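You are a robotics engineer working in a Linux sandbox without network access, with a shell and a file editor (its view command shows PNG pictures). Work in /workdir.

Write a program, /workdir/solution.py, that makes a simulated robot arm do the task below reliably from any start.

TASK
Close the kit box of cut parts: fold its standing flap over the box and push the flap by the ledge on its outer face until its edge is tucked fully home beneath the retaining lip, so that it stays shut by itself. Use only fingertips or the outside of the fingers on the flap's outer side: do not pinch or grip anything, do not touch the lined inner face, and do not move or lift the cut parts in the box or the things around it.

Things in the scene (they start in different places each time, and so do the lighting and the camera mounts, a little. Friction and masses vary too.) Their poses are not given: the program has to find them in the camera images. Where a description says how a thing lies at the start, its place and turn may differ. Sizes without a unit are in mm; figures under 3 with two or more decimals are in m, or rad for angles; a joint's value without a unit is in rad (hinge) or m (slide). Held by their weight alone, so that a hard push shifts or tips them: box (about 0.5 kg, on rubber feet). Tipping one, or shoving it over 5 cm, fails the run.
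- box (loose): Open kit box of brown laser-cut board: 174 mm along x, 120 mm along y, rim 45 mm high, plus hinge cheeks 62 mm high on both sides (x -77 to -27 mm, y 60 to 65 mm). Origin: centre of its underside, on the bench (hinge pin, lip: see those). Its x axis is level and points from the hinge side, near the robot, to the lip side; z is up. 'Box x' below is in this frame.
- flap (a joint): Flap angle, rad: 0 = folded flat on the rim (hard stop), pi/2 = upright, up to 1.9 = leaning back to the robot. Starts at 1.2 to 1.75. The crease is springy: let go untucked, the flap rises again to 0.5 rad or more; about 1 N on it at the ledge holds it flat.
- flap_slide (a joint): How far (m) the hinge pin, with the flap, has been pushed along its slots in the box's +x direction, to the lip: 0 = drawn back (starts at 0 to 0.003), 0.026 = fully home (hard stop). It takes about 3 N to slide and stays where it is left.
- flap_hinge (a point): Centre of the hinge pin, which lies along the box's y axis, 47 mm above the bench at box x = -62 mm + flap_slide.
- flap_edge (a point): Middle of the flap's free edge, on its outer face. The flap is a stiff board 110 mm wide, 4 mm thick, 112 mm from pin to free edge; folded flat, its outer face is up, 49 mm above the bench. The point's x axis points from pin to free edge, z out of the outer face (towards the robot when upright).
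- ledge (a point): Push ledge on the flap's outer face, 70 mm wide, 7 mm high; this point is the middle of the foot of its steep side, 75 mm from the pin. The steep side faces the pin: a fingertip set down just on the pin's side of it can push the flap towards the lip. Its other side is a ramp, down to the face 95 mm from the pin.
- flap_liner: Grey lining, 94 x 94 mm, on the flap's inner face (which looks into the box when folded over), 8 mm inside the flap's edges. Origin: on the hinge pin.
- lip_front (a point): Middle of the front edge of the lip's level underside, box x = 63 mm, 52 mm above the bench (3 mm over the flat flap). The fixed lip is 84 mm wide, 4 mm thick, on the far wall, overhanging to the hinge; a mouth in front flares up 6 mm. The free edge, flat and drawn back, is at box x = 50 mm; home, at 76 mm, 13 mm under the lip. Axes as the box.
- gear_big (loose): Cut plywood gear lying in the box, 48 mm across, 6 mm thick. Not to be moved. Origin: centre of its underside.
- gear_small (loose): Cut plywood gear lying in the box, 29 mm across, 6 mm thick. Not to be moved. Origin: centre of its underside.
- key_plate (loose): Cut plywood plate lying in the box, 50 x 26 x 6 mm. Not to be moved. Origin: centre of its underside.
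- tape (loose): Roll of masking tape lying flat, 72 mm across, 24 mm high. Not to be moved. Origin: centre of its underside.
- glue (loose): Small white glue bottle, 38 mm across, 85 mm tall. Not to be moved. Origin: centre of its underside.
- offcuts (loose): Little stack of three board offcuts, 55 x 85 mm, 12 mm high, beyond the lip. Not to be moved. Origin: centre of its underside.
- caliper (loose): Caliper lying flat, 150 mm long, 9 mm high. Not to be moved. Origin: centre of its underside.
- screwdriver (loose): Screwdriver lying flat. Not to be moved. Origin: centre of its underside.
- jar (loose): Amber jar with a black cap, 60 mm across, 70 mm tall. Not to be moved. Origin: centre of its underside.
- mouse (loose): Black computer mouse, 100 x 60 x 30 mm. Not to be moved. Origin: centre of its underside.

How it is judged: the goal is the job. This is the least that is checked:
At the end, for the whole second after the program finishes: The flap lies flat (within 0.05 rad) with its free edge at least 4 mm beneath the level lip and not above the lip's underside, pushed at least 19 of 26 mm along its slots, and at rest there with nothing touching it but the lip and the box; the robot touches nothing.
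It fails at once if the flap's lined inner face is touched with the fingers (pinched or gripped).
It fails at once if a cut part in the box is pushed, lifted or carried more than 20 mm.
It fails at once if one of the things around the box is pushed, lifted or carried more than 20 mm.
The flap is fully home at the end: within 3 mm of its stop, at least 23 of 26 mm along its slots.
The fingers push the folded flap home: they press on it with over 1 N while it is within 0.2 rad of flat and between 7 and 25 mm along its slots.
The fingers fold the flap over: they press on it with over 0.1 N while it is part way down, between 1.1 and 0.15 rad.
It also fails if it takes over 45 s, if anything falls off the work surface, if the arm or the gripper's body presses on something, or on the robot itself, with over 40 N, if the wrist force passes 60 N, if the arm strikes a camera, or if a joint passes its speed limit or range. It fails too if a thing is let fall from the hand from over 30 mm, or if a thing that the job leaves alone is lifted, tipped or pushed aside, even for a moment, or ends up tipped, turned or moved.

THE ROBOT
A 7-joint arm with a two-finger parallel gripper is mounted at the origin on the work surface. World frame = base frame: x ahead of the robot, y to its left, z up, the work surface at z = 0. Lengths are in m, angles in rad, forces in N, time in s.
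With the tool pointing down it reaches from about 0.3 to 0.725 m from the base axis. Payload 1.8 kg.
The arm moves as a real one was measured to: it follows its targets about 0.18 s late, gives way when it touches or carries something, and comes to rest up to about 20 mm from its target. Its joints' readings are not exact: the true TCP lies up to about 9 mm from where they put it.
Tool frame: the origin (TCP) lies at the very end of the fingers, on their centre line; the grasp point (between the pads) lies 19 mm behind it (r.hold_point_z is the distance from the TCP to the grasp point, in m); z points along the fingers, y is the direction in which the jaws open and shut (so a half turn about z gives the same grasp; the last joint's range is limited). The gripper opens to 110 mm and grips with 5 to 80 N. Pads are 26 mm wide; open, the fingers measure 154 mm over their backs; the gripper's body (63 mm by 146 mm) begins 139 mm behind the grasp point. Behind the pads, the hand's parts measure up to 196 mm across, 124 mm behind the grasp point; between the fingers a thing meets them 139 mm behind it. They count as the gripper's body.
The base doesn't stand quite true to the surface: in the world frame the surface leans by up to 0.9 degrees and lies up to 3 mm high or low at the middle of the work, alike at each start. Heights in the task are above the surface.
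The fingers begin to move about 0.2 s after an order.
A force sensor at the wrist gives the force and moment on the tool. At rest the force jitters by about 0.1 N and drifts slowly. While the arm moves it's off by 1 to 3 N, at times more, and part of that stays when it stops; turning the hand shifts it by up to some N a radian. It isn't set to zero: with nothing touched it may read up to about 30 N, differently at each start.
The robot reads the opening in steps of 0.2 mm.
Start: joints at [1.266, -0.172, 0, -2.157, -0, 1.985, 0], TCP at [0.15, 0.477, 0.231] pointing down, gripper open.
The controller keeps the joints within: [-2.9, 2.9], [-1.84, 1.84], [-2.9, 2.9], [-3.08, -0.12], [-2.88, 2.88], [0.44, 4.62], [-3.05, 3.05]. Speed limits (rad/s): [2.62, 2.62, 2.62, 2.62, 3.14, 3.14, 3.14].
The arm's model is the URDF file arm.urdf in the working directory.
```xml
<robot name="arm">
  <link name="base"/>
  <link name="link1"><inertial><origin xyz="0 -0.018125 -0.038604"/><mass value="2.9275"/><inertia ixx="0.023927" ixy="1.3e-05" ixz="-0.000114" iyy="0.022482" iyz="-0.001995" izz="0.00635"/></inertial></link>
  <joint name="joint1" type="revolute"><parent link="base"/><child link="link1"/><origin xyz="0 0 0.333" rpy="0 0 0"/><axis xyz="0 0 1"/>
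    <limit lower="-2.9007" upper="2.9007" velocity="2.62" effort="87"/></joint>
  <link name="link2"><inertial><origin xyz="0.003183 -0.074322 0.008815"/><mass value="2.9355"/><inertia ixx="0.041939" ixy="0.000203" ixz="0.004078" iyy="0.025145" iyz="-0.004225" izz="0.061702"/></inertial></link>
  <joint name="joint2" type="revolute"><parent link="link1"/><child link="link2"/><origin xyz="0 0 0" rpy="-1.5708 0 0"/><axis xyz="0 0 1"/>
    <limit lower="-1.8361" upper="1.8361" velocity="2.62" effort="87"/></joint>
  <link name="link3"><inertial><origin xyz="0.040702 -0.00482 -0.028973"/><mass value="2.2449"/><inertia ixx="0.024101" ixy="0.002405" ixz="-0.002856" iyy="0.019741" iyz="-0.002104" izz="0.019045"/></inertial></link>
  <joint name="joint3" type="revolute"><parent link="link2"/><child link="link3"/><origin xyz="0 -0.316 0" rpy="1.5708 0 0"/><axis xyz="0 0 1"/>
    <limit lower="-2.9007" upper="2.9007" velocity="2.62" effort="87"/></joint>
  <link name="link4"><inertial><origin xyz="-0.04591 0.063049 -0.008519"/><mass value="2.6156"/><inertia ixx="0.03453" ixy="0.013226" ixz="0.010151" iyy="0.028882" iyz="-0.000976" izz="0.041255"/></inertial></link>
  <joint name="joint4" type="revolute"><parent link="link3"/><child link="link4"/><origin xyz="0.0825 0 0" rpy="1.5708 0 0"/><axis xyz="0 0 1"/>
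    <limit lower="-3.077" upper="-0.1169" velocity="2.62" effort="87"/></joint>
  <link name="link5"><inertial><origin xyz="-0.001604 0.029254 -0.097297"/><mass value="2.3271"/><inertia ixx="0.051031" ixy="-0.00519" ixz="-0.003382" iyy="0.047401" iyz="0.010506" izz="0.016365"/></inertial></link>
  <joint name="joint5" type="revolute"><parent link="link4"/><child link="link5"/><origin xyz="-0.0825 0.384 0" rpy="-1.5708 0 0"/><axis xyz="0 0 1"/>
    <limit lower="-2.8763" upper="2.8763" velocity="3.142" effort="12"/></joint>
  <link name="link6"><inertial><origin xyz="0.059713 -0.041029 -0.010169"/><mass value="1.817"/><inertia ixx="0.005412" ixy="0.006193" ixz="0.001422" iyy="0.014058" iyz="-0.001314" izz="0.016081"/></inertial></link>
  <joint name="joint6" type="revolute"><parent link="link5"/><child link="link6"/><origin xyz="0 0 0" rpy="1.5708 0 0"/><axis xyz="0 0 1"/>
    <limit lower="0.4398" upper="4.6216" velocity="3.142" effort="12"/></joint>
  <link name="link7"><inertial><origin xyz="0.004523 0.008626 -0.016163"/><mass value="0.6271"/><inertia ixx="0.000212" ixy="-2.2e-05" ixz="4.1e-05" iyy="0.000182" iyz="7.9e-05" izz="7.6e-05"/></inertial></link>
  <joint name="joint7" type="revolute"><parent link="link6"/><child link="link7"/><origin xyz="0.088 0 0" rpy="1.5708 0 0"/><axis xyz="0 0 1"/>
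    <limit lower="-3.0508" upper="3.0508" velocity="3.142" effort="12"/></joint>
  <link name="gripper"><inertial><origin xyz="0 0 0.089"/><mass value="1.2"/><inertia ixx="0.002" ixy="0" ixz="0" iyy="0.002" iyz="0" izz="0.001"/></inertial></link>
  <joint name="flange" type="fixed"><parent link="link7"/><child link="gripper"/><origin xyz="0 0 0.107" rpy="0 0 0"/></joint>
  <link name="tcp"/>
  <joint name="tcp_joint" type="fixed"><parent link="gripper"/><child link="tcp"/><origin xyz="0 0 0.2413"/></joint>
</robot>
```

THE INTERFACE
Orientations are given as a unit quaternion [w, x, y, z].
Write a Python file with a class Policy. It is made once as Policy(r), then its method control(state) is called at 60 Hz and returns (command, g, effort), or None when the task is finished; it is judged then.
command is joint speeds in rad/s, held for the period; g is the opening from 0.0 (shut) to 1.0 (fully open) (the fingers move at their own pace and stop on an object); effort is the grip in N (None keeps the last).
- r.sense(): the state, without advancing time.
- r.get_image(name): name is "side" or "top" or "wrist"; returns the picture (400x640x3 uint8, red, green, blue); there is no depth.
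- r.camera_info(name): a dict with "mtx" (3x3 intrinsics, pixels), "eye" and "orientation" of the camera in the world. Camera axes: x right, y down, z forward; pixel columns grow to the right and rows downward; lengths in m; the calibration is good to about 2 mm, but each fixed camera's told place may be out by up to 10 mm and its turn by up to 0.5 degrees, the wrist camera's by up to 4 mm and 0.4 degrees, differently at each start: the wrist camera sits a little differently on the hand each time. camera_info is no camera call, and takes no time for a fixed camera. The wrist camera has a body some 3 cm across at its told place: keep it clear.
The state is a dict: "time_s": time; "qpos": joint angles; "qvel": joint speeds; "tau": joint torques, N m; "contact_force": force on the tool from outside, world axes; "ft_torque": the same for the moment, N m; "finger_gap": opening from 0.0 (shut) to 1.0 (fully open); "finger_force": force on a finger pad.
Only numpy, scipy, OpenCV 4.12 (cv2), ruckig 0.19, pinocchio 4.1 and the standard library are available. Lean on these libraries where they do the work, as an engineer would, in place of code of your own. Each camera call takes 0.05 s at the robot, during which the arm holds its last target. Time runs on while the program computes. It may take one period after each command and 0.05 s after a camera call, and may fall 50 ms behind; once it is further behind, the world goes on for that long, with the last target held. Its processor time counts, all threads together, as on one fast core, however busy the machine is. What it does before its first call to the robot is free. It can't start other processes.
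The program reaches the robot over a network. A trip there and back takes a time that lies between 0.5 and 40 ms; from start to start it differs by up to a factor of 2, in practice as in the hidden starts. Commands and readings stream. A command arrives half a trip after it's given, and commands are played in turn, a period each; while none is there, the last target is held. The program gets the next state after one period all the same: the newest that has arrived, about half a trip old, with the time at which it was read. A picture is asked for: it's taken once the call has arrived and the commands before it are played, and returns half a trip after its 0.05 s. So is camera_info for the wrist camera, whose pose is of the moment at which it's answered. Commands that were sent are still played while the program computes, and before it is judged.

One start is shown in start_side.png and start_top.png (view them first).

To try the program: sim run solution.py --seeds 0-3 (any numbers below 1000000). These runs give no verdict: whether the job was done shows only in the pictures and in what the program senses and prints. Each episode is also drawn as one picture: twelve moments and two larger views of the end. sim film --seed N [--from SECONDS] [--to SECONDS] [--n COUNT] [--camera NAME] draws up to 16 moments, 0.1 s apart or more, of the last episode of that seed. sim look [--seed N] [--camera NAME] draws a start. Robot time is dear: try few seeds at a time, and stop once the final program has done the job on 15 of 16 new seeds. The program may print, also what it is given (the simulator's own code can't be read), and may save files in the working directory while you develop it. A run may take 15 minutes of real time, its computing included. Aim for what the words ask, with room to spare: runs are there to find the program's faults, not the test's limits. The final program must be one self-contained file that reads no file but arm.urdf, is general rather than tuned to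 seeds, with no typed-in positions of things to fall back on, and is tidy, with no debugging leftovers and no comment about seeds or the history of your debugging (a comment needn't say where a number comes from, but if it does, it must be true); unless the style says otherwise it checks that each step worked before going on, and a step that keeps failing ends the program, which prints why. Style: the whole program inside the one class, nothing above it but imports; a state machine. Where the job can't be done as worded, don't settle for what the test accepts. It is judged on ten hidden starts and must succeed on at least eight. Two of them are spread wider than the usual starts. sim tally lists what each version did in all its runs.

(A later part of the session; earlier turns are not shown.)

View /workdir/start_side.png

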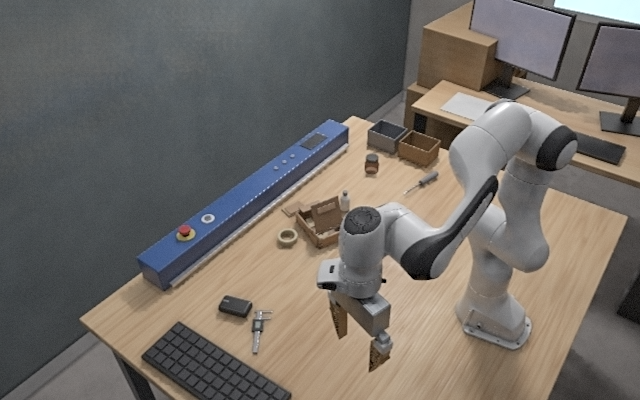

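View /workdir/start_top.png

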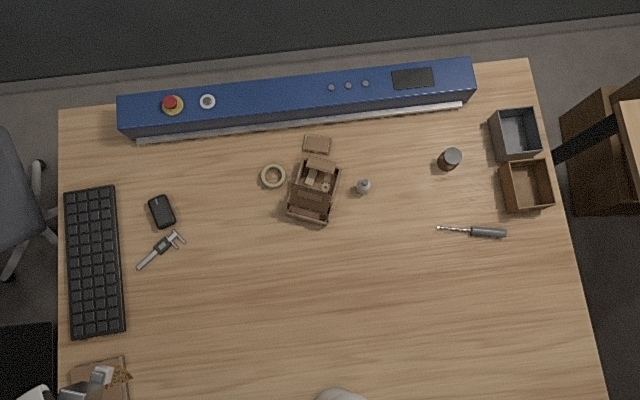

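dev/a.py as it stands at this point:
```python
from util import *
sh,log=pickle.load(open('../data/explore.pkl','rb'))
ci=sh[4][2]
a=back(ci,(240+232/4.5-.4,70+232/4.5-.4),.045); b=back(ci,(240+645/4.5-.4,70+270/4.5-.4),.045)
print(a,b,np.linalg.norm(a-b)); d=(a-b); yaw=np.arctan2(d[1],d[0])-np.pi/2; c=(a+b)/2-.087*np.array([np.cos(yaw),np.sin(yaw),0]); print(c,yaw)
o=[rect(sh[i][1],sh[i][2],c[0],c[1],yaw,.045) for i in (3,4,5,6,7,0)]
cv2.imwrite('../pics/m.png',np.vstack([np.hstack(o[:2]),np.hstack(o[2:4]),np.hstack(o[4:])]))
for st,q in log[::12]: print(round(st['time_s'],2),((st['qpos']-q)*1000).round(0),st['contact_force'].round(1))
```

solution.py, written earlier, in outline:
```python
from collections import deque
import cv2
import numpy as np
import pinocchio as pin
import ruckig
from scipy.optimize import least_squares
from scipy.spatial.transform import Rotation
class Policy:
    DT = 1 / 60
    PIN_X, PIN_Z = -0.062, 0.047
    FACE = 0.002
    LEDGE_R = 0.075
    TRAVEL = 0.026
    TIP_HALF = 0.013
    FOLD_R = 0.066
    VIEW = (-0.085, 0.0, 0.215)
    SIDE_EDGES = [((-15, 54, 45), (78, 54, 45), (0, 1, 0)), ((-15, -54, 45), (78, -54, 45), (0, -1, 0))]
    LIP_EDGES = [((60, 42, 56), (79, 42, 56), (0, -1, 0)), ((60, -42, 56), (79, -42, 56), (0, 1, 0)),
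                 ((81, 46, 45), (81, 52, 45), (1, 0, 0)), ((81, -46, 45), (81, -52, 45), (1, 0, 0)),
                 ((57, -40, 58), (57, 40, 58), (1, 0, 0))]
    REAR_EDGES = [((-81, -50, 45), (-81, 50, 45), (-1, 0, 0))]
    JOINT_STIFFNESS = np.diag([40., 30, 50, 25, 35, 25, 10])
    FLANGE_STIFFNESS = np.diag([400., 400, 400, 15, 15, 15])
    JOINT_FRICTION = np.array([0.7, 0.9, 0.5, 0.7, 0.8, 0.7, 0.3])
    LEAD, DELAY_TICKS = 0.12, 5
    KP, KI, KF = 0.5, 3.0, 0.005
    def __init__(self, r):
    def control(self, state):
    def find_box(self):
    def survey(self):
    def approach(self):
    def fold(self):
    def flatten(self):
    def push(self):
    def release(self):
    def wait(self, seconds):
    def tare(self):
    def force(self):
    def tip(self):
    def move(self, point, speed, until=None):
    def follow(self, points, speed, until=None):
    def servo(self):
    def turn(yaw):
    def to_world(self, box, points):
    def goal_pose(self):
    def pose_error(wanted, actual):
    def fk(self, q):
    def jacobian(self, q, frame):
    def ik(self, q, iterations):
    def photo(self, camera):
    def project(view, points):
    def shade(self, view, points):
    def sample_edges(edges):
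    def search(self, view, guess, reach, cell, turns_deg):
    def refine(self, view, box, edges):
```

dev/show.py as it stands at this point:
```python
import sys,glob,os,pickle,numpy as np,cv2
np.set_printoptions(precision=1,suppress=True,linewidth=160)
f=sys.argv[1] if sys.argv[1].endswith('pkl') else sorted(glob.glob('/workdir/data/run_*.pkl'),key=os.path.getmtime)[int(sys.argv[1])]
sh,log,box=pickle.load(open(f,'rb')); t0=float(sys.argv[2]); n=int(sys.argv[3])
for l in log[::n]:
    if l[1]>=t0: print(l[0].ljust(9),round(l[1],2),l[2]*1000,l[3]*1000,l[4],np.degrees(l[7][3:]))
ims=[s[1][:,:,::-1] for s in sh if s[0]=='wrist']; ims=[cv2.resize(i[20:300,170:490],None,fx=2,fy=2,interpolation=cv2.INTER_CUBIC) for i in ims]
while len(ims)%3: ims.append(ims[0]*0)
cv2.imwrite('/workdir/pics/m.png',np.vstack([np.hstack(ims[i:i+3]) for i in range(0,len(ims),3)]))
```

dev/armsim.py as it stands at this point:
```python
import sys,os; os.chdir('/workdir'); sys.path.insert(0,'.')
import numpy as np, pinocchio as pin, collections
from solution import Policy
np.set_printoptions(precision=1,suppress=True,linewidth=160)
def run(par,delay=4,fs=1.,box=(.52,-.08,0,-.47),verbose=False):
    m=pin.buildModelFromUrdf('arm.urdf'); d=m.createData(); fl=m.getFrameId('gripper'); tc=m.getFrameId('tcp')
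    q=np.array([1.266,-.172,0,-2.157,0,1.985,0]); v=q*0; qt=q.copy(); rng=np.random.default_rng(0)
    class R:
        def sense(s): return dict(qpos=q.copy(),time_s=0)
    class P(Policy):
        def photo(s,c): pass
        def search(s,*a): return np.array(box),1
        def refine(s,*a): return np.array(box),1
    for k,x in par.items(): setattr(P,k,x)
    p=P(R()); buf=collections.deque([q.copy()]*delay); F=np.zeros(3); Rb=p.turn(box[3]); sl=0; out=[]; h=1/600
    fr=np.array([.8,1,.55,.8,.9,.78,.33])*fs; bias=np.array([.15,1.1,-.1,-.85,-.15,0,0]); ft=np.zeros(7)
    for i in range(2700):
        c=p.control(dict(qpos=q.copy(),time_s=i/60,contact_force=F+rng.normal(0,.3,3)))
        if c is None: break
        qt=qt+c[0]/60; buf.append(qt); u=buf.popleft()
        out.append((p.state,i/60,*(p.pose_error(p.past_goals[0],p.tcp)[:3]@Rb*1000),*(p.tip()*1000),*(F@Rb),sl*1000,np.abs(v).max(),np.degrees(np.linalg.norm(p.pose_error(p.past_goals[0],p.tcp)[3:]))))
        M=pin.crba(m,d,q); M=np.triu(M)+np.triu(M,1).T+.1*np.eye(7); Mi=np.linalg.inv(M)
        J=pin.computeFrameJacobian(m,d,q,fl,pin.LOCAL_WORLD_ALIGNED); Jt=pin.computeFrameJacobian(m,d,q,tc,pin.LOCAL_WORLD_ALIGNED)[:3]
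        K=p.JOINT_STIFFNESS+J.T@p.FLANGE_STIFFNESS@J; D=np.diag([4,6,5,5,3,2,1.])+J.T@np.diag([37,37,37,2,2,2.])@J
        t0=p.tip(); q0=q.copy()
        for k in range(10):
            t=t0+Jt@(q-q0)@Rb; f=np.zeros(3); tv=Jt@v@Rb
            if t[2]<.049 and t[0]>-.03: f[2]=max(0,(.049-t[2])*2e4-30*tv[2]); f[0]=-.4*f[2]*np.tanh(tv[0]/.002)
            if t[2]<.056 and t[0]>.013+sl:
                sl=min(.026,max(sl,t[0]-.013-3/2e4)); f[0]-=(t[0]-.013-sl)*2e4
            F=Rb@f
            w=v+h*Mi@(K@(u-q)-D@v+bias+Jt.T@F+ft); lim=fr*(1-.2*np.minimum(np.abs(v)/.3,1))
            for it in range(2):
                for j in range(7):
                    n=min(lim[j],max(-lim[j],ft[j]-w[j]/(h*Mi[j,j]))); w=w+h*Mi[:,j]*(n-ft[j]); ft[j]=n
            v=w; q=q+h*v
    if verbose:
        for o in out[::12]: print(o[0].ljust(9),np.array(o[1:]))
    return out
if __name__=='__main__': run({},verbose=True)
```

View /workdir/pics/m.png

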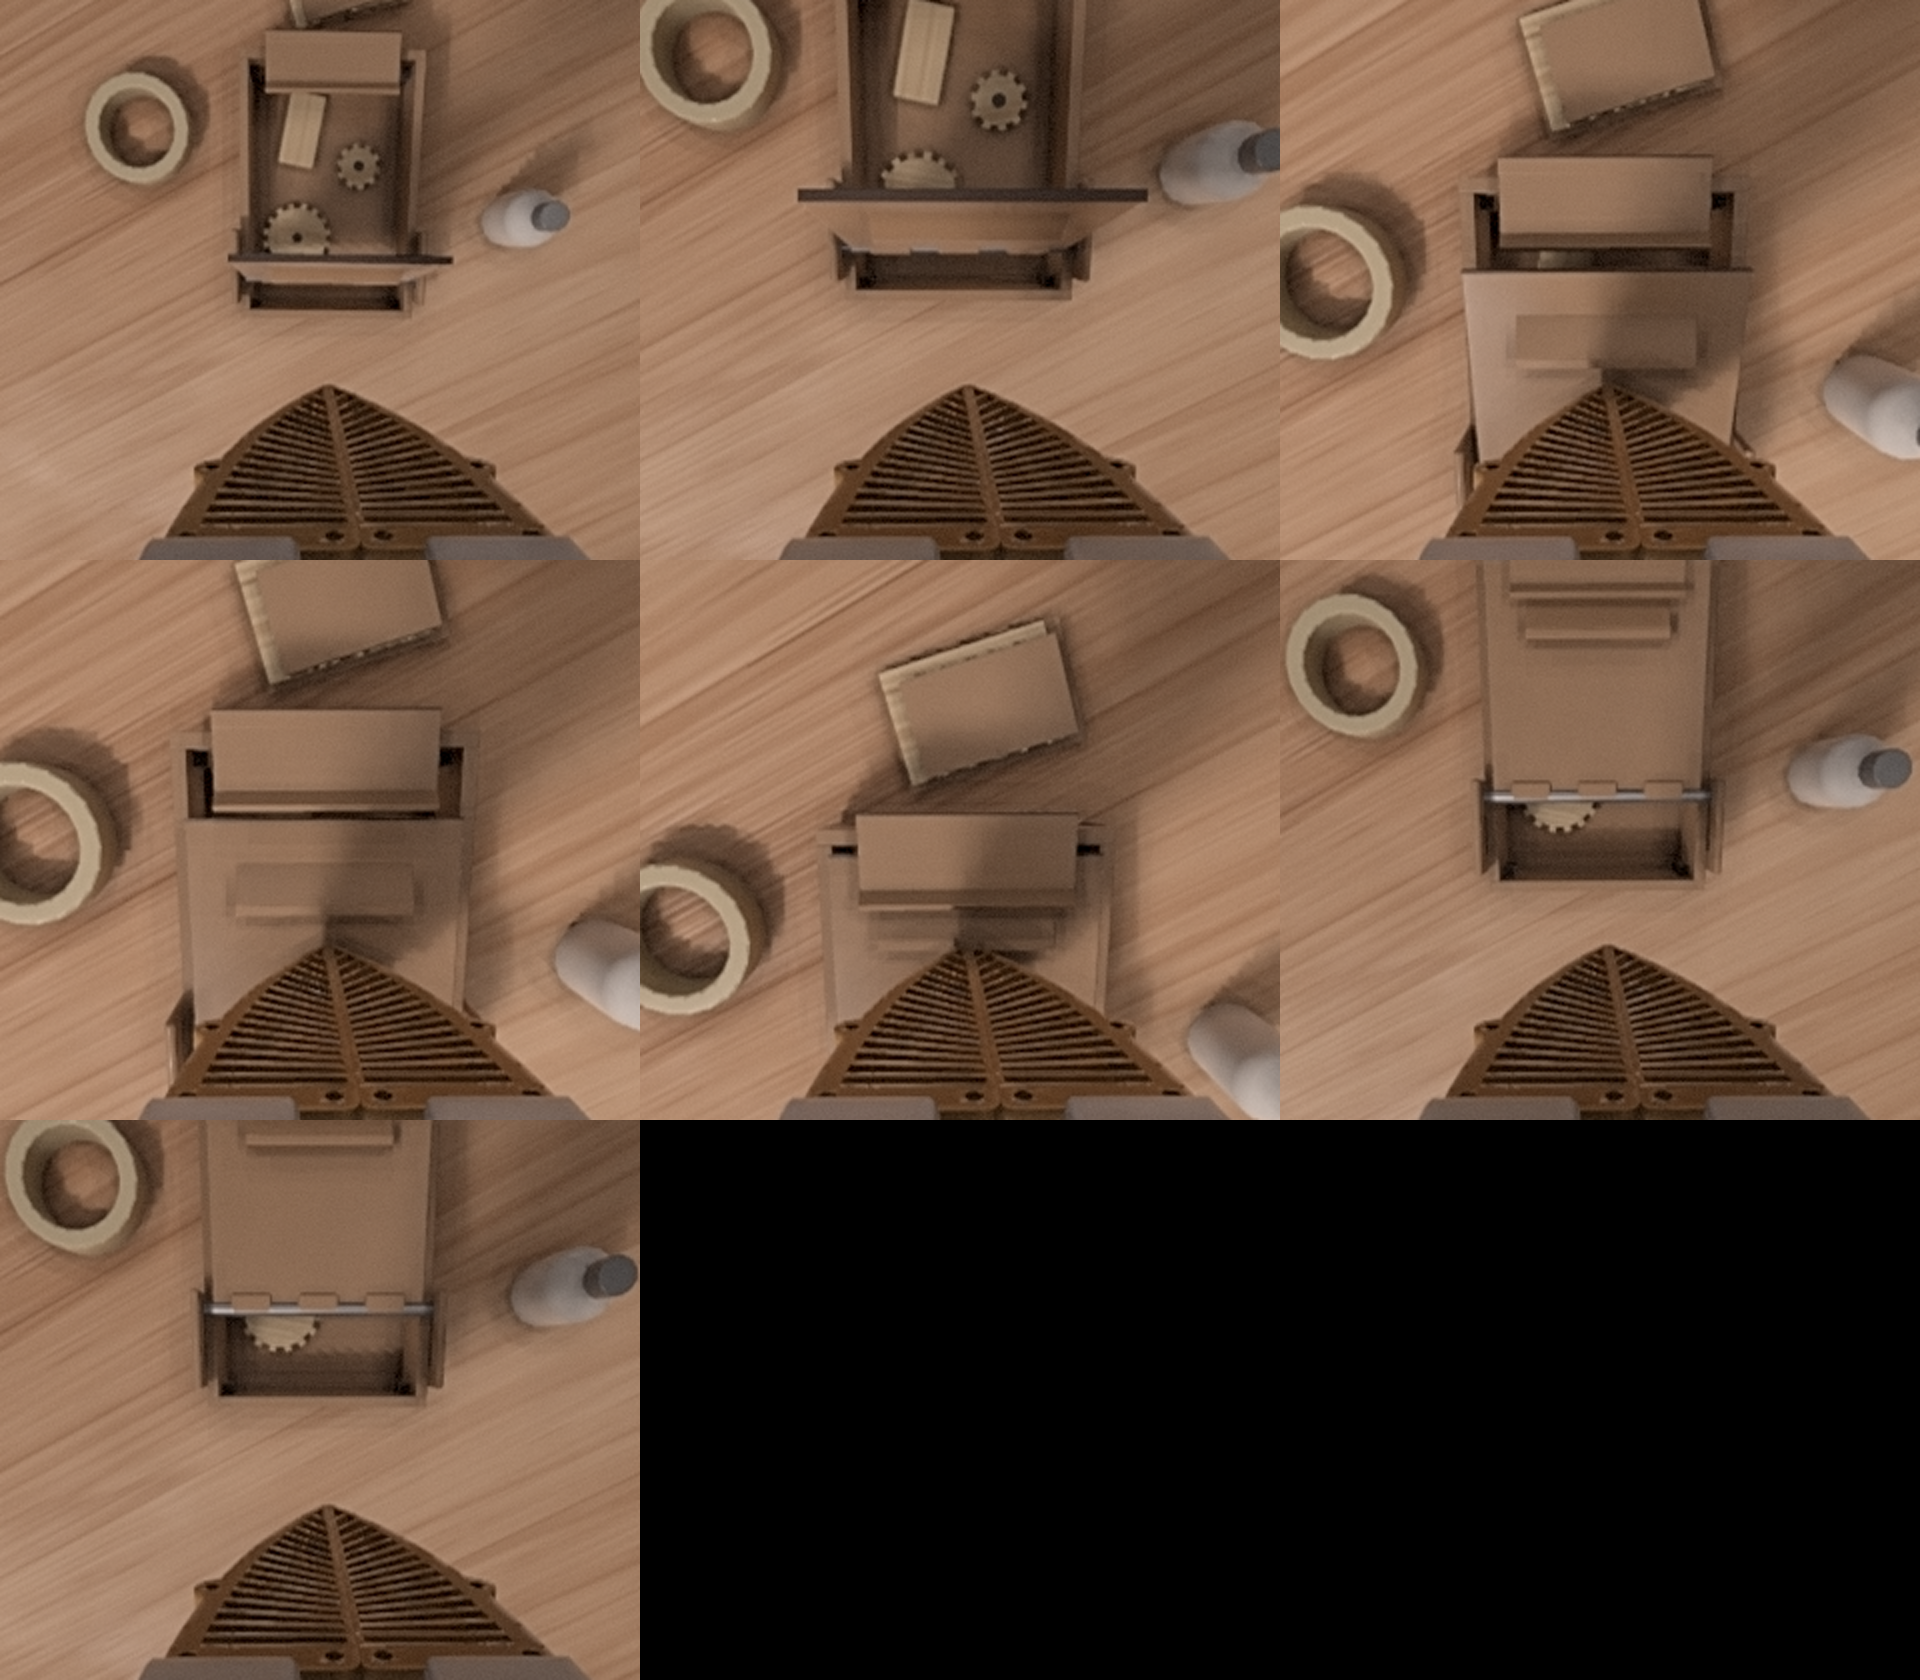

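```bash
cd /workdir; cat > solution.py <<'E'
from collections import Counter, deque

import cv2
import numpy as np
import pinocchio as pin
import ruckig
from scipy.optimize import least_squares
from scipy.spatial.transform import Rotation


class Policy:
    """Closes the kit box with the tip of the shut, downward-pointing fingers.

    find_box -> survey -> approach -> fold -> flatten -> meet_ledge -> push -> release -> inspect

    Each state is a generator that yields once per control period and returns the next state's name.
    Places are those of the fingertip's leading corner in the box frame, in m; forces are in N.
    A box pose is (x, y, z, yaw) in the world.
    """

    DT = 1 / 60
    MAX_TRIES = 3           # failures of one step that end the program
    LAST_RETRY_S = 33.0     # no step is repeated later than this

    # Box and flap
    RIM_Z, FLAT_Z = 0.045, 0.049
    PIN_X, PIN_Z = -0.062, 0.047
    FAR_WALL_X = 0.081      # inner side of the wall that carries the lip
    FLAP_LENGTH, LEDGE_R = 0.112, 0.075
    TRAVEL = 0.026
    HOME_SLIDE, TUCKED_SLIDE = 0.0245, 0.017

    # Edges of the open box seen from above: (start, end, direction to the brighter side), in mm
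    BOX_EDGES = [
        ((-15, 54, 45), (78, 54, 45), (0, 1, 0)), ((-15, -54, 45), (78, -54, 45), (0, -1, 0)),  # side walls
        ((81, 46, 45), (81, 52, 45), (1, 0, 0)), ((81, -46, 45), (81, -52, 45), (1, 0, 0)),     # far wall
        ((-81, -50, 45), (-81, 50, 45), (-1, 0, 0)),                                            # near wall
        ((60, 42, 56), (79, 42, 56), (0, -1, 0)), ((60, -42, 56), (79, -42, 56), (0, 1, 0)),    # lip's sides
        ((57, -40, 58), (57, 40, 58), (1, 0, 0)),                                               # lip's mouth
    ]

    # The fingertip's way
    TIP_HALF = 0.013        # from the TCP to the fingertip's leading corner
    VIEW_POINT = (-0.085, 0.0, 0.215)
    BEHIND_X = -0.112       # clear of a flap that leans back
    FOLD_R = 0.063          # distance from the pin at which the flap is touched
    FOLD_END = 0.22         # flap angle from which the flat stop is felt for

    # Forces
    BUMP_FORCE = 7.0        # more than folding takes, sensor error included
    TOUCH_FORCE = 2.5
    LEDGE_FORCE = 2.0
    HOLD_FORCE = 9.0        # pressing down keeps the box from slipping on the bench
    STOP_RISE = 1.5         # rise over the sliding force that marks the end stop
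    JAM_FORCE = 9.0

    # The arm's own controller and friction, as identified from its motion, and the loop around it
    JOINT_STIFFNESS = np.diag([40.0, 30, 50, 25, 35, 25, 10])
    JOINT_DAMPING = np.diag([4.0, 6, 5, 5, 3, 2, 1])
    FLANGE_STIFFNESS = np.diag([400.0, 400, 400, 15, 15, 15])
    FLANGE_DAMPING = np.diag([37.0, 37, 37, 2, 2, 2])
    JOINT_FRICTION = np.array([0.7, 0.9, 0.5, 0.7, 0.8, 0.7, 0.3])
    DELAY_TICKS = 7
    KP, KI, KF = 0.5, 3.0, 0.005
    MAX_JOINT_SPEED, LIMIT_MARGIN = 2.0, 0.03

    def __init__(self, r):
        self.r = r
        self.model = pin.buildModelFromUrdf("arm.urdf")
        self.data = self.model.createData()
        self.tcp_id = self.model.getFrameId("tcp")
        self.flange_id = self.model.getFrameId("gripper")
        self.edge_points, self.edge_normals = self.sample_edges(self.BOX_EDGES)

        self.sensed = r.sense()
        self.q_sent = np.array(self.sensed["qpos"])
        self.tcp = self.fk(self.q_sent)
        heading = self.tcp.rotation[:, 0]
        self.goal = np.r_[self.tcp.translation, np.arctan2(heading[1], heading[0])]
        self.q_goal = self.ik(self.q_sent, 10)
        self.past_goals = deque([self.goal_pose()], self.DELAY_TICKS)
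        self.trim = np.zeros(6)
        self.feedforward = np.zeros(7)
        self.press = None       # downward force to hold, in place of a height
        self.push_cap = None    # limit on the force towards the lip
        self.forces = deque(maxlen=8)
        self.force_zero = np.zeros(3)

        self.box = np.zeros(4)
        self.slide = 0.0
        self.failures = Counter()
        self.state = "find_box"
        self.step = self.find_box()

    def control(self, state):
        self.sensed = state
        self.tcp = self.fk(np.array(state["qpos"]))
        self.forces.append(state["contact_force"])
        while self.state != "done":
            try:
                next(self.step)
                return self.servo(), 0.0, 20.0
            except StopIteration as finished:
                self.state = finished.value
                if self.state != "done":
                    self.step = getattr(self, self.state)()
        return None

    def retry(self, why, state):
        """The state in which to try again, or the way out if this step keeps failing."""
        self.failures[self.state] += 1
        if self.failures[self.state] >= self.MAX_TRIES or self.sensed["time_s"] > self.LAST_RETRY_S:
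            return self.give_up(why)
        print(f"{self.state}: {why}; trying again")
        return state

    def give_up(self, why):
        print(f"Giving up in {self.state}: {why}")
        return "done" if self.state in ("find_box", "survey") else "leave"

    # ------------------------------------------------------------------ states

    def find_box(self):
        """Searches the arm's reach for the box in the top camera's picture."""
        yield
        self.box, score = self.search(self.photo("top"), np.array([0.55, 0, 0, 0]), (0.25, 0.42), 0.0025,
                                      np.arange(-75, 76, 3))
        if score < 0.45:
            return self.retry(f"no box in the top picture (match {score:.2f})", "find_box")
        return "survey"

    def survey(self):
        """Measures the box's pose with the wrist camera, which shares the fingers' position error."""
        yield from self.move(self.VIEW_POINT, 0.45)
        yield from self.settle()
        view = self.photo("wrist")
        rough, _ = self.search(view, self.box, (0.04, 0.04), 0.001, np.arange(-9, 10, 1.5))
        self.box, share = self.refine(view, rough)
        if share < 0.5:
            return self.retry(f"only {share:.0%} of the box's edges fit the wrist picture", "survey")
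        return "approach"

    def approach(self):
        """Lowers the fingertip behind the standing flap."""
        yield from self.move((self.BEHIND_X, 0, 0.195), 0.12)
        yield from self.tare()
        start = (self.BEHIND_X, 0, self.PIN_Z + self.FOLD_R)
        if (yield from self.move(start, 0.09, self.bumped)):
            return self.retry("bumped into something behind the flap", "back_off")
        yield from self.tare()
        if np.linalg.norm(self.tip() - start) > 0.01:
            return self.retry("the fingertip did not get behind the flap", "back_off")
        return "fold"

    def fold(self):
        """Follows an arc round the pin, so that the flap turns without being slid."""
        if (yield from self.follow(self.arc(np.pi / 2, self.FOLD_END), 0.05, self.bumped)):
            return self.retry("the flap resists folding", "back_off")
        return "flatten"

    def flatten(self):
        """Feels for the flat stop and checks that the flap's edge has come down where it should."""
        yield from self.tare()
        x = self.PIN_X + self.slide + self.FOLD_R
        touched = yield from self.move((x, 0, self.FLAT_Z - 0.016), 0.012,
                                       lambda: self.force()[2] > self.TOUCH_FORCE)
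        error = self.tip()[2] - self.FLAT_Z
        if not touched or abs(error) > 0.01:
            return self.retry("no flat stop felt at the rim's height", "back_off")
        self.box[2] += error
        yield from self.move((x, 0, self.FLAT_Z + 0.001), 0.02)
        if not (yield from self.read_slide()):
            return self.retry("the folded flap's edge is not to be seen", "back_off")
        return "meet_ledge"

    def meet_ledge(self):
        """Glides up to the ledge, too lightly to drag the flap along."""
        ledge = self.PIN_X + self.slide + self.LEDGE_R
        rest = self.force()[0]
        yield from self.move((ledge + 0.006, 0, self.FLAT_Z + 0.001), 0.01,
                             lambda: self.tip()[0] > ledge - 0.005 and rest - self.force()[0] > self.LEDGE_FORCE)
        self.press, self.push_cap = self.HOLD_FORCE, self.LEDGE_FORCE
        if not (yield from self.wait(2.0, lambda: self.force()[2] > 0.7 * self.press)):
            return self.retry("the flap gives way under the finger", "back_off")
        if not (yield from self.read_slide()):
            return self.retry("the flap's edge is not to be seen from the ledge", "back_off")
        return "push"

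    def push(self):
        """Pushes the ledge until the end stop is felt, and no further than it can be."""
        start = self.tip()[0]
        home = start + self.TRAVEL - self.slide
        sliding = []

        def at_stop():
            x, force = self.tip()[0], -self.force()[0]
            if start + 0.002 < x < home - 0.003:
                sliding.append(force)
            stop_force = np.median(sliding) + self.STOP_RISE if sliding else self.JAM_FORCE
            return x > home + 0.002 or force > (stop_force if x > home - 0.003 else self.JAM_FORCE)

        self.push_cap = self.JAM_FORCE
        yield from self.move((home + 0.012, 0, self.FLAT_Z), 0.009, at_stop)
        self.push_cap = 1.0
        yield from self.move((self.tip()[0], 0, self.FLAT_Z), 0.02)
        if not (yield from self.read_slide()):
            return "release"    # inspect takes another look, with the finger out of the way
        if self.slide < self.HOME_SLIDE:
            self.press += 2.0
            return self.retry(f"the flap stopped {self.slide * 1000:.1f} mm along its slots", "push")
        return "release"

    def release(self):
        """Lifts the finger off the flap and to where the camera sees its edge."""
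        yield from self.unload()
        x = self.tip()[0] - 0.004
        yield from self.move((x, 0, self.FLAT_Z + 0.018), 0.03)
        yield from self.move((x - 0.01, 0, self.FLAT_Z + 0.04), 0.06)
        return "inspect"

    def inspect(self):
        """Checks that the flap stays home by itself."""
        if not (yield from self.read_slide()):
            return self.retry("the flap's edge is not to be seen beneath the lip", "inspect")
        if self.slide < self.TUCKED_SLIDE:
            return self.give_up("the flap did not stay beneath the lip")
        if self.slide < self.HOME_SLIDE:
            yield from self.move((self.PIN_X + self.slide + self.FOLD_R, 0, self.FLAT_Z + 0.014), 0.06)
            return self.retry(f"the flap rests {self.slide * 1000:.1f} mm along its slots", "flatten")
        print(f"Box closed: the flap rests {self.slide * 1000:.1f} mm along its slots")
        return "done"

    def back_off(self):
        yield from self.withdraw()
        return "approach"

    def leave(self):
        yield from self.withdraw()
        return "done"

    # ------------------------------------------------------------------ motion

    def withdraw(self):
        """Lets the flap rise gently along the folding arc, then lifts the hand clear."""
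        if self.press is not None:
            yield from self.unload()
        x, _, z = self.tip()
        angle = np.arctan2(z - self.PIN_Z, x - self.PIN_X - self.slide)
        if angle < np.pi / 2:
            way = self.arc(max(angle, self.FOLD_END), np.pi / 2) + [(self.BEHIND_X, 0, self.PIN_Z + self.FOLD_R)]
            yield from self.follow(way, 0.08)
        yield from self.move((self.BEHIND_X, 0, 0.195), 0.12)

    def unload(self):
        """Takes the load off the flap, so that the arm does not spring when it lifts."""
        self.press, self.push_cap = 0.0, 0.0
        yield from self.wait(2.0, lambda: self.force()[2] < 1.0)
        self.press = self.push_cap = None

    def arc(self, first, last):
        """Fingertip places on the flap's outer face between two flap angles."""
        face = self.FLAT_Z - self.PIN_Z
        return [(self.PIN_X + self.slide + self.FOLD_R * np.cos(a) - face * np.sin(a), 0,
                 self.PIN_Z + self.FOLD_R * np.sin(a) + face * np.cos(a)) for a in np.linspace(first, last, 40)]

    def wait(self, seconds, until=None):
        """Holds the goal; returns whether `until` came true in time."""
        for _ in range(round(seconds / self.DT)):
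            if until and until():
                return True
            yield
        return False

    def settle(self):
        yield from self.wait(0.3)
        yield from self.wait(1.0, lambda: np.abs(self.sensed["qvel"]).max() < 0.012)

    def move(self, place, speed, until=None):
        return self.follow([place], speed, until)

    def follow(self, places, speed, until=None):
        """Leads the goal through the places, facing the lip; returns whether `until` cut the move short."""
        tcp = self.to_world(self.box, np.array(places) - (self.TIP_HALF, 0, 0))
        path = np.vstack([self.goal, np.c_[tcp, np.full(len(tcp), self.box[3])]])
        lengths = np.linalg.norm(np.diff(path, axis=0) * (1, 1, 1, 0.2), axis=1)
        along = np.r_[0, np.cumsum(lengths + 1e-9)]
        limits, profile = ruckig.InputParameter(1), ruckig.Trajectory(1)
        limits.target_position = [along[-1]]
        limits.max_velocity, limits.max_acceleration, limits.max_jerk = [speed], [min(3 * speed, 0.7)], [2.0]
        ruckig.Ruckig(1).calculate(limits, profile)
        for t in np.arange(self.DT, profile.duration + self.DT, self.DT):
            if until and until():
                return True
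            distance = profile.at_time(min(t, profile.duration))[0][0]
            self.goal = np.array([np.interp(distance, along, axis) for axis in path.T])
            yield
        return False

    def servo(self):
        """Joint speeds that keep the soft, sticky arm on the goal, or on the forces asked for."""
        q = self.ik(self.q_goal, 2)
        speed, self.q_goal = (q - self.q_goal) / self.DT, q

        flange = self.jacobian(q, self.flange_id)
        stiffness = self.JOINT_STIFFNESS + flange.T @ self.FLANGE_STIFFNESS @ flange
        damping = self.JOINT_DAMPING + flange.T @ self.FLANGE_DAMPING @ flange
        drag = damping @ speed + self.JOINT_FRICTION * np.tanh(speed / 0.005)
        self.feedforward += 0.5 * (np.linalg.solve(stiffness, drag) - self.feedforward)

        error = np.clip(self.pose_error(self.past_goals[0], self.tcp), -0.02, 0.02)
        self.past_goals.append(self.goal_pose())
        rate = self.KI * error
        if self.press is not None:
            error[2], rate[2] = 0.0, self.KF * (self.force()[2] - self.press)
        if self.push_cap is not None:
            ahead = self.turn(self.box[3])[:, 0]
            rate[:3] -= ahead * max(0.0, rate[:3] @ ahead - self.KF * (self.push_cap + self.force()[0]))
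        self.trim = np.clip(self.trim + rate * self.DT, -0.08, 0.08)
        correction = np.linalg.pinv(self.jacobian(q, self.tcp_id), 0.02) @ (self.trim + self.KP * error)

        target = self.within_limits(q + self.feedforward + correction)
        command = np.clip((target - self.q_sent) / self.DT, -self.MAX_JOINT_SPEED, self.MAX_JOINT_SPEED)
        self.q_sent = self.q_sent + command * self.DT
        return command

    # ------------------------------------------------------------------ touch

    def tare(self):
        yield from self.wait(0.5)
        self.force_zero = np.mean(self.forces, axis=0)

    def force(self):
        """Smoothed force on the fingers since the last tare, in the box's axes."""
        return (np.mean(self.forces, axis=0) - self.force_zero) @ self.turn(self.box[3])

    def bumped(self):
        return np.linalg.norm(self.force()) > self.BUMP_FORCE

    # ------------------------------------------------------------------ kinematics

    @staticmethod
    def turn(yaw):
        return pin.rpy.rpyToMatrix(0.0, 0.0, float(yaw))

    @staticmethod
    def pose_error(wanted, actual):
        return np.r_[wanted.translation - actual.translation, pin.log3(wanted.rotation @ actual.rotation.T)]

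    def to_world(self, box, points):
        return points @ self.turn(box[3]).T + box[:3]

    def tip(self):
        corner = self.tcp.act(np.array([self.TIP_HALF, 0, 0]))
        return (corner - self.box[:3]) @ self.turn(self.box[3])

    def goal_pose(self):
        return pin.SE3(pin.rpy.rpyToMatrix(np.pi, 0.0, self.goal[3]), self.goal[:3].copy())

    def within_limits(self, q):
        return np.clip(q, self.model.lowerPositionLimit + self.LIMIT_MARGIN,
                       self.model.upperPositionLimit - self.LIMIT_MARGIN)

    def fk(self, q):
        pin.framesForwardKinematics(self.model, self.data, q)
        return self.data.oMf[self.tcp_id].copy()

    def jacobian(self, q, frame):
        return pin.computeFrameJacobian(self.model, self.data, q, frame, pin.LOCAL_WORLD_ALIGNED)

    def ik(self, q, iterations):
        """Joints for the goal, starting from q; the third joint stays put, which keeps the elbow up."""
        q, used, wanted = q.copy(), [0, 1, 3, 4, 5, 6], self.goal_pose()
        for _ in range(iterations):
            error = self.pose_error(wanted, self.fk(q))
            jac = self.jacobian(q, self.tcp_id)[:, used]
            q[used] += jac.T @ np.linalg.solve(jac @ jac.T + 1e-4 * np.eye(6), error)
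        return self.within_limits(q)

    # ------------------------------------------------------------------ vision

    def photo(self, camera):
        """A picture as log brightness, in which contrast hardly depends on the lighting, and its calibration."""
        image, info = self.r.get_image(camera), self.r.camera_info(camera)
        grey = cv2.cvtColor(image, cv2.COLOR_RGB2GRAY).astype(np.float32)
        return {"shade": cv2.GaussianBlur(np.log(grey + 10), (0, 0), 0.6),
                "mtx": np.array(info["mtx"]), "eye": np.array(info["eye"]),
                "axes": Rotation.from_quat(np.roll(info["orientation"], -1)).as_matrix()}

    @staticmethod
    def project(view, points):
        rays = (points - view["eye"]) @ view["axes"] @ view["mtx"].T
        return rays[..., :2] / rays[..., 2:]

    def shade(self, view, points):
        """Brightness seen at a 2-D array of world points."""
        pixels = self.project(view, points).astype(np.float32)
        return cv2.remap(view["shade"], pixels, None, cv2.INTER_LINEAR, borderMode=cv2.BORDER_REPLICATE)

    def contrast(self, view, points, normals):
        """Rise in brightness along the normals, over 2 mm round a 2-D array of box-frame points."""
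        step = 0.001 * np.asarray(normals)
        return (self.shade(view, self.to_world(self.box, points + step))
                - self.shade(view, self.to_world(self.box, points - step)))

    @staticmethod
    def sample_edges(edges):
        points, normals = [], []
        for start, end, normal in edges:
            count = int(np.linalg.norm(np.subtract(end, start)) / 2) + 1
            points.extend(np.linspace(start, end, count) / 1000)
            normals.extend([normal] * count)
        return np.array(points), np.array(normals, float)

    def search(self, view, guess, reach, cell, turns_deg):
        """The box pose near the guess whose edges best match a plan view at rim height, and the match (0 to 1)."""
        half = int(0.11 / cell)
        counts = [int(extent / cell) + half for extent in reach]
        xs, ys = (centre + cell * np.arange(-count, count + 1) for centre, count in zip(guess, counts))
        plan = self.shade(view, np.dstack([*np.meshgrid(xs, ys), np.full((len(ys), len(xs)), self.PIN_Z)]))
        slope = np.dstack([cv2.Sobel(plan, -1, 1, 0), cv2.Sobel(plan, -1, 0, 1)]) / 8
        slope /= np.sqrt((slope ** 2).sum(axis=2, keepdims=True) + 0.05 ** 2)
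        best, best_score = guess, -1.0
        for yaw in guess[3] + np.radians(turns_deg):
            to_plan = self.turn(yaw).T[:, :2]
            cols, rows = np.rint(self.edge_points @ to_plan / cell).astype(int).T + half
            template = np.zeros((2 * half + 1, 2 * half + 1, 2), np.float32)
            np.add.at(template, (rows, cols), self.edge_normals @ to_plan / len(rows))
            _, score, _, (col, row) = cv2.minMaxLoc(cv2.matchTemplate(slope, template, cv2.TM_CCORR))
            if score > best_score:
                best, best_score = np.array([xs[col + half], ys[row + half], 0.0, yaw]), score
        return best, best_score

    def refine(self, view, rough):
        """Fits the box pose to the edges next to the model's; returns it and the share of edge points that fit."""
        points, normals = self.edge_points, self.edge_normals
        self.box = rough
        for span in (0.005, 0.003, 0.002):
            probes = points[:, None] + np.linspace(-span, span, 41)[:, None] * normals[:, None]
            rise = self.contrast(view, probes, normals[:, None])
            peak = rise.argmax(axis=1)
            clear = (rise.max(axis=1) > 0.08) & (peak > 0) & (peak < rise.shape[1] - 1)
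            found = self.project(view, self.to_world(self.box, probes[np.arange(len(points)), peak]))
            across = (self.project(view, self.to_world(self.box, points + 0.001 * normals))
                      - self.project(view, self.to_world(self.box, points)))
            across /= (across ** 2).sum(axis=1, keepdims=True)

            def misfit(box):
                """Edge distances in mm, then a weak pull to the rough pose."""
                distances = ((self.project(view, self.to_world(box, points)) - found) * across).sum(axis=1)
                return np.r_[distances[clear], (box - rough) * (10, 10, 150, 1)]

            fit = least_squares(misfit, self.box, loss="soft_l1", f_scale=0.5, x_scale=(1, 1, 1, 10))
            self.box = fit.x
        return self.box, (np.abs(fit.fun[:-4]) < 1).sum() / len(points)

    def read_slide(self):
        """Updates the slide and the box's place along its x axis from a wrist picture; returns whether it could."""
        for _ in range(2):
            yield from self.wait(0.25)
            view = self.photo("wrist")
            left, right = self.measure_gap(view, 1), self.measure_gap(view, -1)
            if left and right and abs(left[0] - right[0]) < 0.002:
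                self.slide, shift = np.mean([left, right], axis=0)
                self.box[:3] += shift * self.turn(self.box[3])[:, 0]
                return True
        return False

    def measure_gap(self, view, side):
        """(slide, shift of the box) from the dark gap between the flat flap and the far wall, beside the lip."""
        def edge(xs, z, brighter):
            points = np.dstack(np.broadcast_arrays(xs[:, None], side * np.linspace(0.046, 0.052, 7), z))
            rise = self.contrast(view, points, (brighter, 0, 0)).mean(axis=1)
            return xs[rise.argmax()], rise.max()

        wall, wall_rise = edge(self.FAR_WALL_X + np.arange(-0.008, 0.014, 0.0002), self.RIM_Z, 1)
        shift = wall - self.FAR_WALL_X
        drawn_back = self.PIN_X + self.FLAP_LENGTH + shift
        flap, flap_rise = edge(drawn_back + np.arange(-0.003, self.TRAVEL + 0.003, 0.0002), self.FLAT_Z, -1)
        return (flap - drawn_back, shift) if min(wall_rise, flap_rise) > 0.1 else None
E
cat > dev/vis.py <<'E'
import sys,os; os.chdir('/workdir'); sys.path.insert(0,'.')
import numpy as np,pickle,glob,cv2
from solution import Policy
np.set_printoptions(precision=1,suppress=True,linewidth=160)
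class R:
    def sense(s): return dict(qpos=np.array([1.266,-.172,0,-2.157,0,1.985,0]),time_s=0)
    def get_image(s,n): return s.im
    def camera_info(s,n): return s.ci
r=R(); p=Policy(r)
if __name__=='__main__':
  for f in sorted(glob.glob('data/run_*.pkl'),key=os.path.getmtime)[int(sys.argv[1]):]:
    sh,log,box=pickle.load(open(f,'rb')); print(f)
    for n,im,ci,st,b,tip,t in sh:
        r.im,r.ci=im,ci; v=p.photo(n); p.box=b.copy()
        if st=='find_box':
            b,s=p.search(v,np.array([.55,0,0,0]),(.25,.42),.0025,np.arange(-75,76,3)); print('  top',b*1000,round(s,2))
        elif st=='survey':
            b,s=p.search(v,b,(.04,.04),.001,np.arange(-9,10,1.5)); o=p.refine(v,b); print('  wrist',b*1000,round(s,2),o[0]*1000,round(o[1],2))
        else: print('  ',st,round(t,1),tip*1000,[np.array(x)*1000 if x else None for x in (p.measure_gap(v,1),p.measure_gap(v,-1))])
E
python3 dev/vis.py 0
python3 - <<'E'
s=open('/workdir/dev/armsim.py').read()
s=s.replace("        def refine(s,*a): return np.array(box),1\n","        def refine(s,*a): return np.array(box),1\n        def measure_gap(s,*a): return sl,0\n").replace("dict(qpos=q.copy(),time_s=i/60,","dict(qpos=q.copy(),qvel=v,time_s=i/60,")
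open('/workdir/dev/armsim.py','w').write(s)
E
python3 dev/armsim.py
```

```text
data/run_2248810.pkl
  top [ 512.5  -75.     0.  -471.2] 0.85
  wrist [ 510.5  -81.     0.  -497.4] 0.72 [ 511.5  -81.5    5.  -484.3] 0.93
   approach 5.6 [-113.     0.4  117. ] [None, None]
   fold 9.2 [ 3.5  0.3 61.3] [array([ 0. , -2.6]), array([-0.8, -1.8])]
   flatten 11.6 [ 2.7  0.  47.1] [array([ 5.4, -3.2]), array([ 3.8, -1.8])]
   push 16.7 [46.8  0.  46.7] [array([28.6,  4.2]), array([28.2,  4.6])]
   release 20.3 [-87.4  -0.4 128.5] [array([27.4,  7.8]), array([27.4,  7.4])]
   release 21.5 [-112.2   -0.3  130.1] [None, None]
Box closed: the flap rests 26.0 mm along its slots
find_box  [  0.    0.    0.    0.  153.9 489.3 231.1   0.    0.    0.    0.    0.    0. ]
survey    [   0.2    0.1    0.4    0.6 -584.1  341.3  230.5    0.     0.     0.     0.     0.     0.1]
survey    [   0.4    2.1   -0.7    3.6 -579.6  338.1  227.2    0.     0.     0.     0.     0.1    0.3]
survey    [   0.6    1.7   -2.1    3.6 -555.7  324.4  226.5    0.     0.     0.     0.     0.4    0.3]
survey    [   0.8    0.2   -0.4    0.9 -510.   294.   227.9    0.     0.     0.     0.     0.6    0.2]
survey    [   1.     0.7    2.4   -0.2 -449.6  251.1  227.1    0.     0.     0.     0.     0.8    0.1]
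survey    [   1.2    1.     1.9   -1.2 -383.4  207.   226.     0.     0.     0.     0.     1.     0.4]
survey    [   1.4    1.7   -0.4   -1.7 -317.8  164.2  224.3    0.     0.     0.     0.     1.     0.8]
survey    [   1.6    3.2   -0.7   -0.9 -253.3  118.7  221.3    0.     0.     0.     0.     1.1    0.9]
survey    [   1.8    2.8   -0.9   -0.1 -189.2   73.9  218.4    0.     0.     0.     0.     0.9    1. ]
survey    [   2.     1.7   -1.7    1.4 -135.6   37.3  215.2    0.     0.     0.     0.     0.6    1.1]
survey    [   2.2    2.9   -4.5    2.3 -103.7   16.2  213.2    0.     0.     0.     0.     0.2    1.3]
survey    [  2.4   5.1  -5.3   0.4 -92.2   7.  214.6   0.    0.    0.    0.    0.1   1.2]
survey    [  2.6   5.9  -5.   -0.2 -90.9   5.2 215.2   0.    0.    0.    0.    0.    1.1]
survey    [  2.8   5.3  -3.7  -0.2 -90.3   4.  215.2   0.    0.    0.    0.    0.    0.9]
survey    [  3.    4.4  -1.6  -0.2 -89.4   1.7 215.2   0.    0.    0.    0.    0.    0.6]
approach  [  3.2   3.   -1.3  -0.7 -88.3   1.3 215.5   0.    0.    0.    0.    0.1   0.4]
approach  [  3.4  -3.1  -1.3  -1.8 -88.6   1.2 211.9   0.    0.    0.    0.    0.2   0.5]
approach  [   3.6    0.2    0.4    1.4 -104.6   -0.4  199.3    0.     0.     0.     0.     0.3    0.2]
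approach  [   3.8    3.2   -0.5    0.7 -114.8    0.5  194.7    0.     0.     0.     0.     0.     0.2]
approach  [   4.     1.9   -1.    -1.1 -113.9    1.   196.1    0.     0.     0.     0.     0.     0.3]
approach  [   4.2    0.8   -1.4   -1.7 -112.8    1.4  196.8    0.     0.     0.     0.     0.     0.4]
approach  [   4.4    0.8   -1.4   -0.3 -112.8    1.4  195.3    0.     0.     0.     0.     0.     0.2]
approach  [   4.6    0.8   -1.1    0.2 -112.8    1.1  193.2    0.     0.     0.     0.     0.1    0.2]
approach  [   4.8   -2.4   -2.2   -2.4 -109.6    2.2  185.1    0.     0.     0.     0.     0.2    0.2]
approach  [   5.    -1.6   -1.7    1.1 -110.4    1.7  164.     0.     0.     0.     0.     0.3    0.3]
approach  [   5.2    0.8   -0.7    1.7 -112.8    0.6  145.3    0.     0.     0.     0.     0.2    0.3]
approach  [   5.4   -0.1   -0.9   -1.9 -111.9    0.9  131.     0.     0.     0.     0.     0.3    0.2]
approach  [   5.6    0.4   -0.4   -0.  -112.4    0.4  114.5    0.     0.     0.     0.     0.2    0.2]
approach  [   5.8    1.1   -0.1    1.4 -113.1    0.   108.6    0.     0.     0.     0.     0.     0.3]
approach  [   6.     0.3   -0.2    0.1 -112.3    0.2  109.8    0.     0.     0.     0.     0.     0.2]
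approach  [   6.2   -0.3   -0.3   -1.  -111.7    0.3  111.     0.     0.     0.     0.     0.     0.1]
fold      [   6.4   -0.3   -0.2   -1.  -111.6    0.2  111.     0.     0.     0.     0.     0.     0. ]
fold      [   6.6   -0.4    2.3   -2.3 -108.2   -2.2  112.3    0.     0.     0.     0.     0.1    0.4]
fold      [  6.8  -0.4   2.2  -2.7 -99.3  -2.1 112.8   0.    0.    0.    0.    0.2   0.3]
fold      [  7.   -0.2   0.6  -0.  -89.5  -0.6 110.    0.    0.    0.    0.    0.2   0.2]
fold      [  7.2   0.2   0.7   0.8 -79.9  -0.7 109.2   0.    0.    0.    0.    0.1   0.2]
fold      [  7.4   0.4   0.6  -0.8 -70.1  -0.6 110.8   0.    0.    0.    0.    0.1   0. ]
fold      [  7.6   0.6   0.2  -0.8 -60.3  -0.2 110.8   0.    0.    0.    0.    0.1   0.1]
fold      [  7.8   0.6   0.2  -0.1 -50.4  -0.2 108.9   0.    0.    0.    0.    0.2   0. ]
fold      [  8.   -0.   -0.    0.3 -40.1   0.  105.9   0.    0.    0.    0.    0.2   0.1]
fold      [  8.2   0.6   0.1   0.  -31.7  -0.1 101.9   0.    0.    0.    0.    0.1   0.1]
fold      [  8.4   0.6   0.1  -0.3 -23.4  -0.1  96.6   0.    0.    0.    0.    0.2   0.1]
fold      [  8.6   0.7   0.2  -0.1 -16.2  -0.2  89.7   0.    0.    0.    0.    0.2   0.1]
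fold      [  8.8   0.6   0.2  -0.1 -10.   -0.2  81.8   0.    0.    0.    0.    0.1   0.1]
fold      [ 9.   0.6  0.2 -0.4 -5.2 -0.2 73.3  0.   0.   0.   0.   0.1  0.1]
fold      [ 9.2  0.6  0.2  0.4 -2.3 -0.2 64.8  0.   0.   0.   0.   0.1  0.1]
flatten   [ 9.4  1.2  0.2  0.9 -2.1 -0.2 61.7  0.   0.   0.   0.   0.   0.1]
flatten   [ 9.6  1.1  0.2  0.8 -2.1 -0.2 61.9  0.   0.   0.   0.   0.   0.1]
flatten   [ 9.8  0.6  0.   0.3 -1.5 -0.  62.4  0.   0.   0.   0.   0.   0.1]
flatten   [10.   0.3 -0.1  0.1 -1.2  0.1 62.6  0.   0.   0.   0.   0.   0.1]
flatten   [10.2  0.3 -0.1 -1.1 -1.2  0.1 62.6  0.   0.   0.   0.   0.   0.1]
flatten   [10.4 -0.1 -0.3 -2.9 -0.7  0.3 62.1  0.   0.   0.   0.   0.   0.1]
flatten   [10.6 -0.4 -0.4 -1.4 -0.2  0.4 58.3  0.   0.   0.   0.   0.1  0.1]
flatten   [10.8 -0.4 -0.1  0.2 -0.   0.1 54.3  0.   0.   0.   0.   0.   0.1]
flatten   [11.  -0.6  0.  -0.6  0.4 -0.  52.6  0.   0.   0.   0.   0.   0.1]
flatten   [11.2 -0.8 -0.1 -1.1  0.7  0.  50.8  0.   0.   0.   0.   0.   0.1]
flatten   [11.4 -0.6  0.  -1.4  0.7 -0.1 48.9 -0.2 -0.   1.1  0.   0.   0.1]
flatten   [11.6 -0.6  0.2 -1.4  0.8 -0.2 48.9 -0.2 -0.   1.3  0.   0.   0.1]
flatten   [11.8 -0.3  1.1  0.6  1.2 -1.1 49.  -0.1  0.   0.5  0.   0.   0.2]
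flatten   [12.  -0.2  1.2  1.   1.2 -1.2 49.  -0.  -0.   0.5  0.   0.   0.2]
meet_ledge [12.2 -0.2  1.2  1.   1.2 -1.2 49.  -0.   0.   0.5  0.   0.   0.2]
meet_ledge [12.4 -0.3  1.   0.6  1.8 -1.  49.4  0.   0.   0.   0.   0.   0.2]
meet_ledge [12.6  0.3  0.9 -0.6  2.9 -0.9 50.6  0.   0.   0.   0.   0.   0.2]
meet_ledge [12.8 -0.2  1.  -0.4  5.5 -1.  50.4  0.   0.   0.   0.   0.   0.1]
meet_ledge [13.  -0.1  0.8  0.5  7.3 -0.7 49.5  0.   0.   0.   0.   0.   0.1]
meet_ledge [13.2 -0.1  0.5  0.1  9.3 -0.5 49.9  0.   0.   0.   0.   0.   0.1]
meet_ledge [13.4 -0.1  0.6 -0.3 11.3 -0.6 50.3  0.   0.   0.   0.   0.   0.1]
meet_ledge [13.6  0.2  0.5  0.  13.1 -0.5 50.  -1.3 -0.   0.   0.   0.   0.1]
meet_ledge [13.8  2.2  0.4  0.7 13.1 -0.4 49.2 -1.1  0.   0.   0.   0.   0.3]
meet_ledge [14.   4.1  0.4  0.9 13.1 -0.4 49.  -2.5  0.   0.   0.   0.   0.5]
meet_ledge [14.2  4.5  0.3  1.  13.1 -0.3 48.9 -1.7  0.   2.2  0.   0.   0.5]
meet_ledge [14.4  4.4 -0.   1.3 13.2  0.  48.6 -4.1 -0.   8.4  0.   0.   0.4]
meet_ledge [14.6  4.2 -1.5  1.5 13.3  1.5 48.4 -4.9 -0.  11.5  0.2  0.   0.3]
push      [14.8  4.1 -1.7  1.5 13.5  1.7 48.5 -3.4  0.   9.8  0.3  0.   0.2]
push      [15.   4.9 -1.3  1.4 13.6  1.3 48.5 -5.4  0.   9.7  0.5  0.   0.2]
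push      [15.2  6.2 -0.1  1.4 14.   0.1 48.5 -6.4  0.   9.3  0.9  0.   0.1]
push      [15.4  6.1  0.3  1.3 15.9 -0.3 48.6 -6.3  0.   8.2  2.7  0.1  0.2]
push      [15.6  3.3 -0.7  1.3 20.6  0.6 48.5 -6.7  0.   9.2  7.4  0.1  0.2]
push      [15.8  2.  -0.6  1.2 23.6  0.6 48.6 -6.6  0.   8.9 10.4  0.1  0.1]
push      [16.   1.3 -0.4  1.2 26.1  0.4 48.6 -6.6 -0.   9.  13.   0.   0.1]
push      [16.2  1.  -0.6  1.1 28.2  0.5 48.6 -6.6  0.   8.9 15.1  0.   0.1]
push      [16.4  0.7 -0.6  1.  30.3  0.6 48.6 -6.6 -0.   8.9 17.1  0.   0.1]
push      [16.6  0.5 -0.5  1.  32.3  0.5 48.6 -6.6  0.   8.9 19.1  0.   0.1]
push      [16.8  0.4 -0.5  0.9 34.2  0.5 48.6 -6.5  0.   8.8 21.   0.   0.1]
push      [17.   0.4 -0.5  0.9 36.   0.5 48.6 -6.5 -0.   8.8 22.9  0.   0.1]
push      [17.2  0.4 -0.5  0.8 37.8  0.5 48.6 -6.5  0.   8.8 24.7  0.   0.1]
push      [17.4  0.7 -0.4  0.8 39.3  0.4 48.5 -7.1  0.   9.7 26.   0.   0.1]
push      [17.6  2.4 -0.3  0.7 39.4  0.3 48.5 -8.1 -0.   9.2 26.   0.   0.3]
push      [17.8  3.1 -0.2  0.6 39.4  0.2 48.6 -6.8 -0.   8.9 26.   0.   0.3]
push      [18.   1.2 -0.2  0.5 39.2  0.2 48.6 -3.7  0.   7.5 26.   0.2  0.6]
push      [18.2  0.3 -0.1  0.5 39.1  0.1 48.7 -2.   0.   5.9 26.   0.   1. ]
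release   [18.4  0.3 -0.1  0.6 39.1  0.1 48.7 -1.3  0.   6.7 26.   0.   1. ]
release   [18.6  0.3 -0.1  0.4 39.   0.1 48.8 -0.4 -0.   3.8 26.   0.   1. ]
release   [18.8  0.5 -0.1  0.2 38.9  0.1 48.9  0.3  0.   1.4 26.   0.1  0.5]
release   [19.   0.7  0.   0.1 38.6 -0.  49.   0.2 -0.   0.7 26.   0.   0.2]
release   [19.2  2.4  0.7  0.4 36.8 -0.7 49.   0.1  0.   0.3 26.   0.1  0.3]
release   [19.4  3.5  1.1  3.1 34.9 -1.1 49.5  0.   0.   0.  26.   0.   0.7]
release   [19.6  1.1 -0.4  2.7 35.8  0.4 55.8  0.   0.   0.  26.   0.1  0.3]
release   [19.8  0.2 -0.5 -1.  35.2  0.5 65.   0.   0.   0.  26.   0.1  0.2]
release   [20.  -0.9 -0.6 -1.6 35.6  0.6 68.4  0.   0.   0.  26.   0.   0. ]
release   [20.2 -1.2 -0.5 -0.9 35.6  0.5 68.4  0.   0.   0.  26.   0.   0.1]
release   [20.4 -1.9 -0.5  3.4 33.8  0.4 69.6  0.   0.   0.  26.   0.1  0.2]
release   [20.6 -0.7 -0.9  1.6 28.   0.8 81.5  0.   0.   0.  26.   0.2  0.2]
release   [20.8  0.2 -0.3 -4.3 24.7  0.3 93.   0.   0.   0.  26.   0.1  0.2]
inspect   [21.   1.3  0.1 -2.1 23.4 -0.1 91.1  0.   0.   0.  26.   0.   0.1]
```

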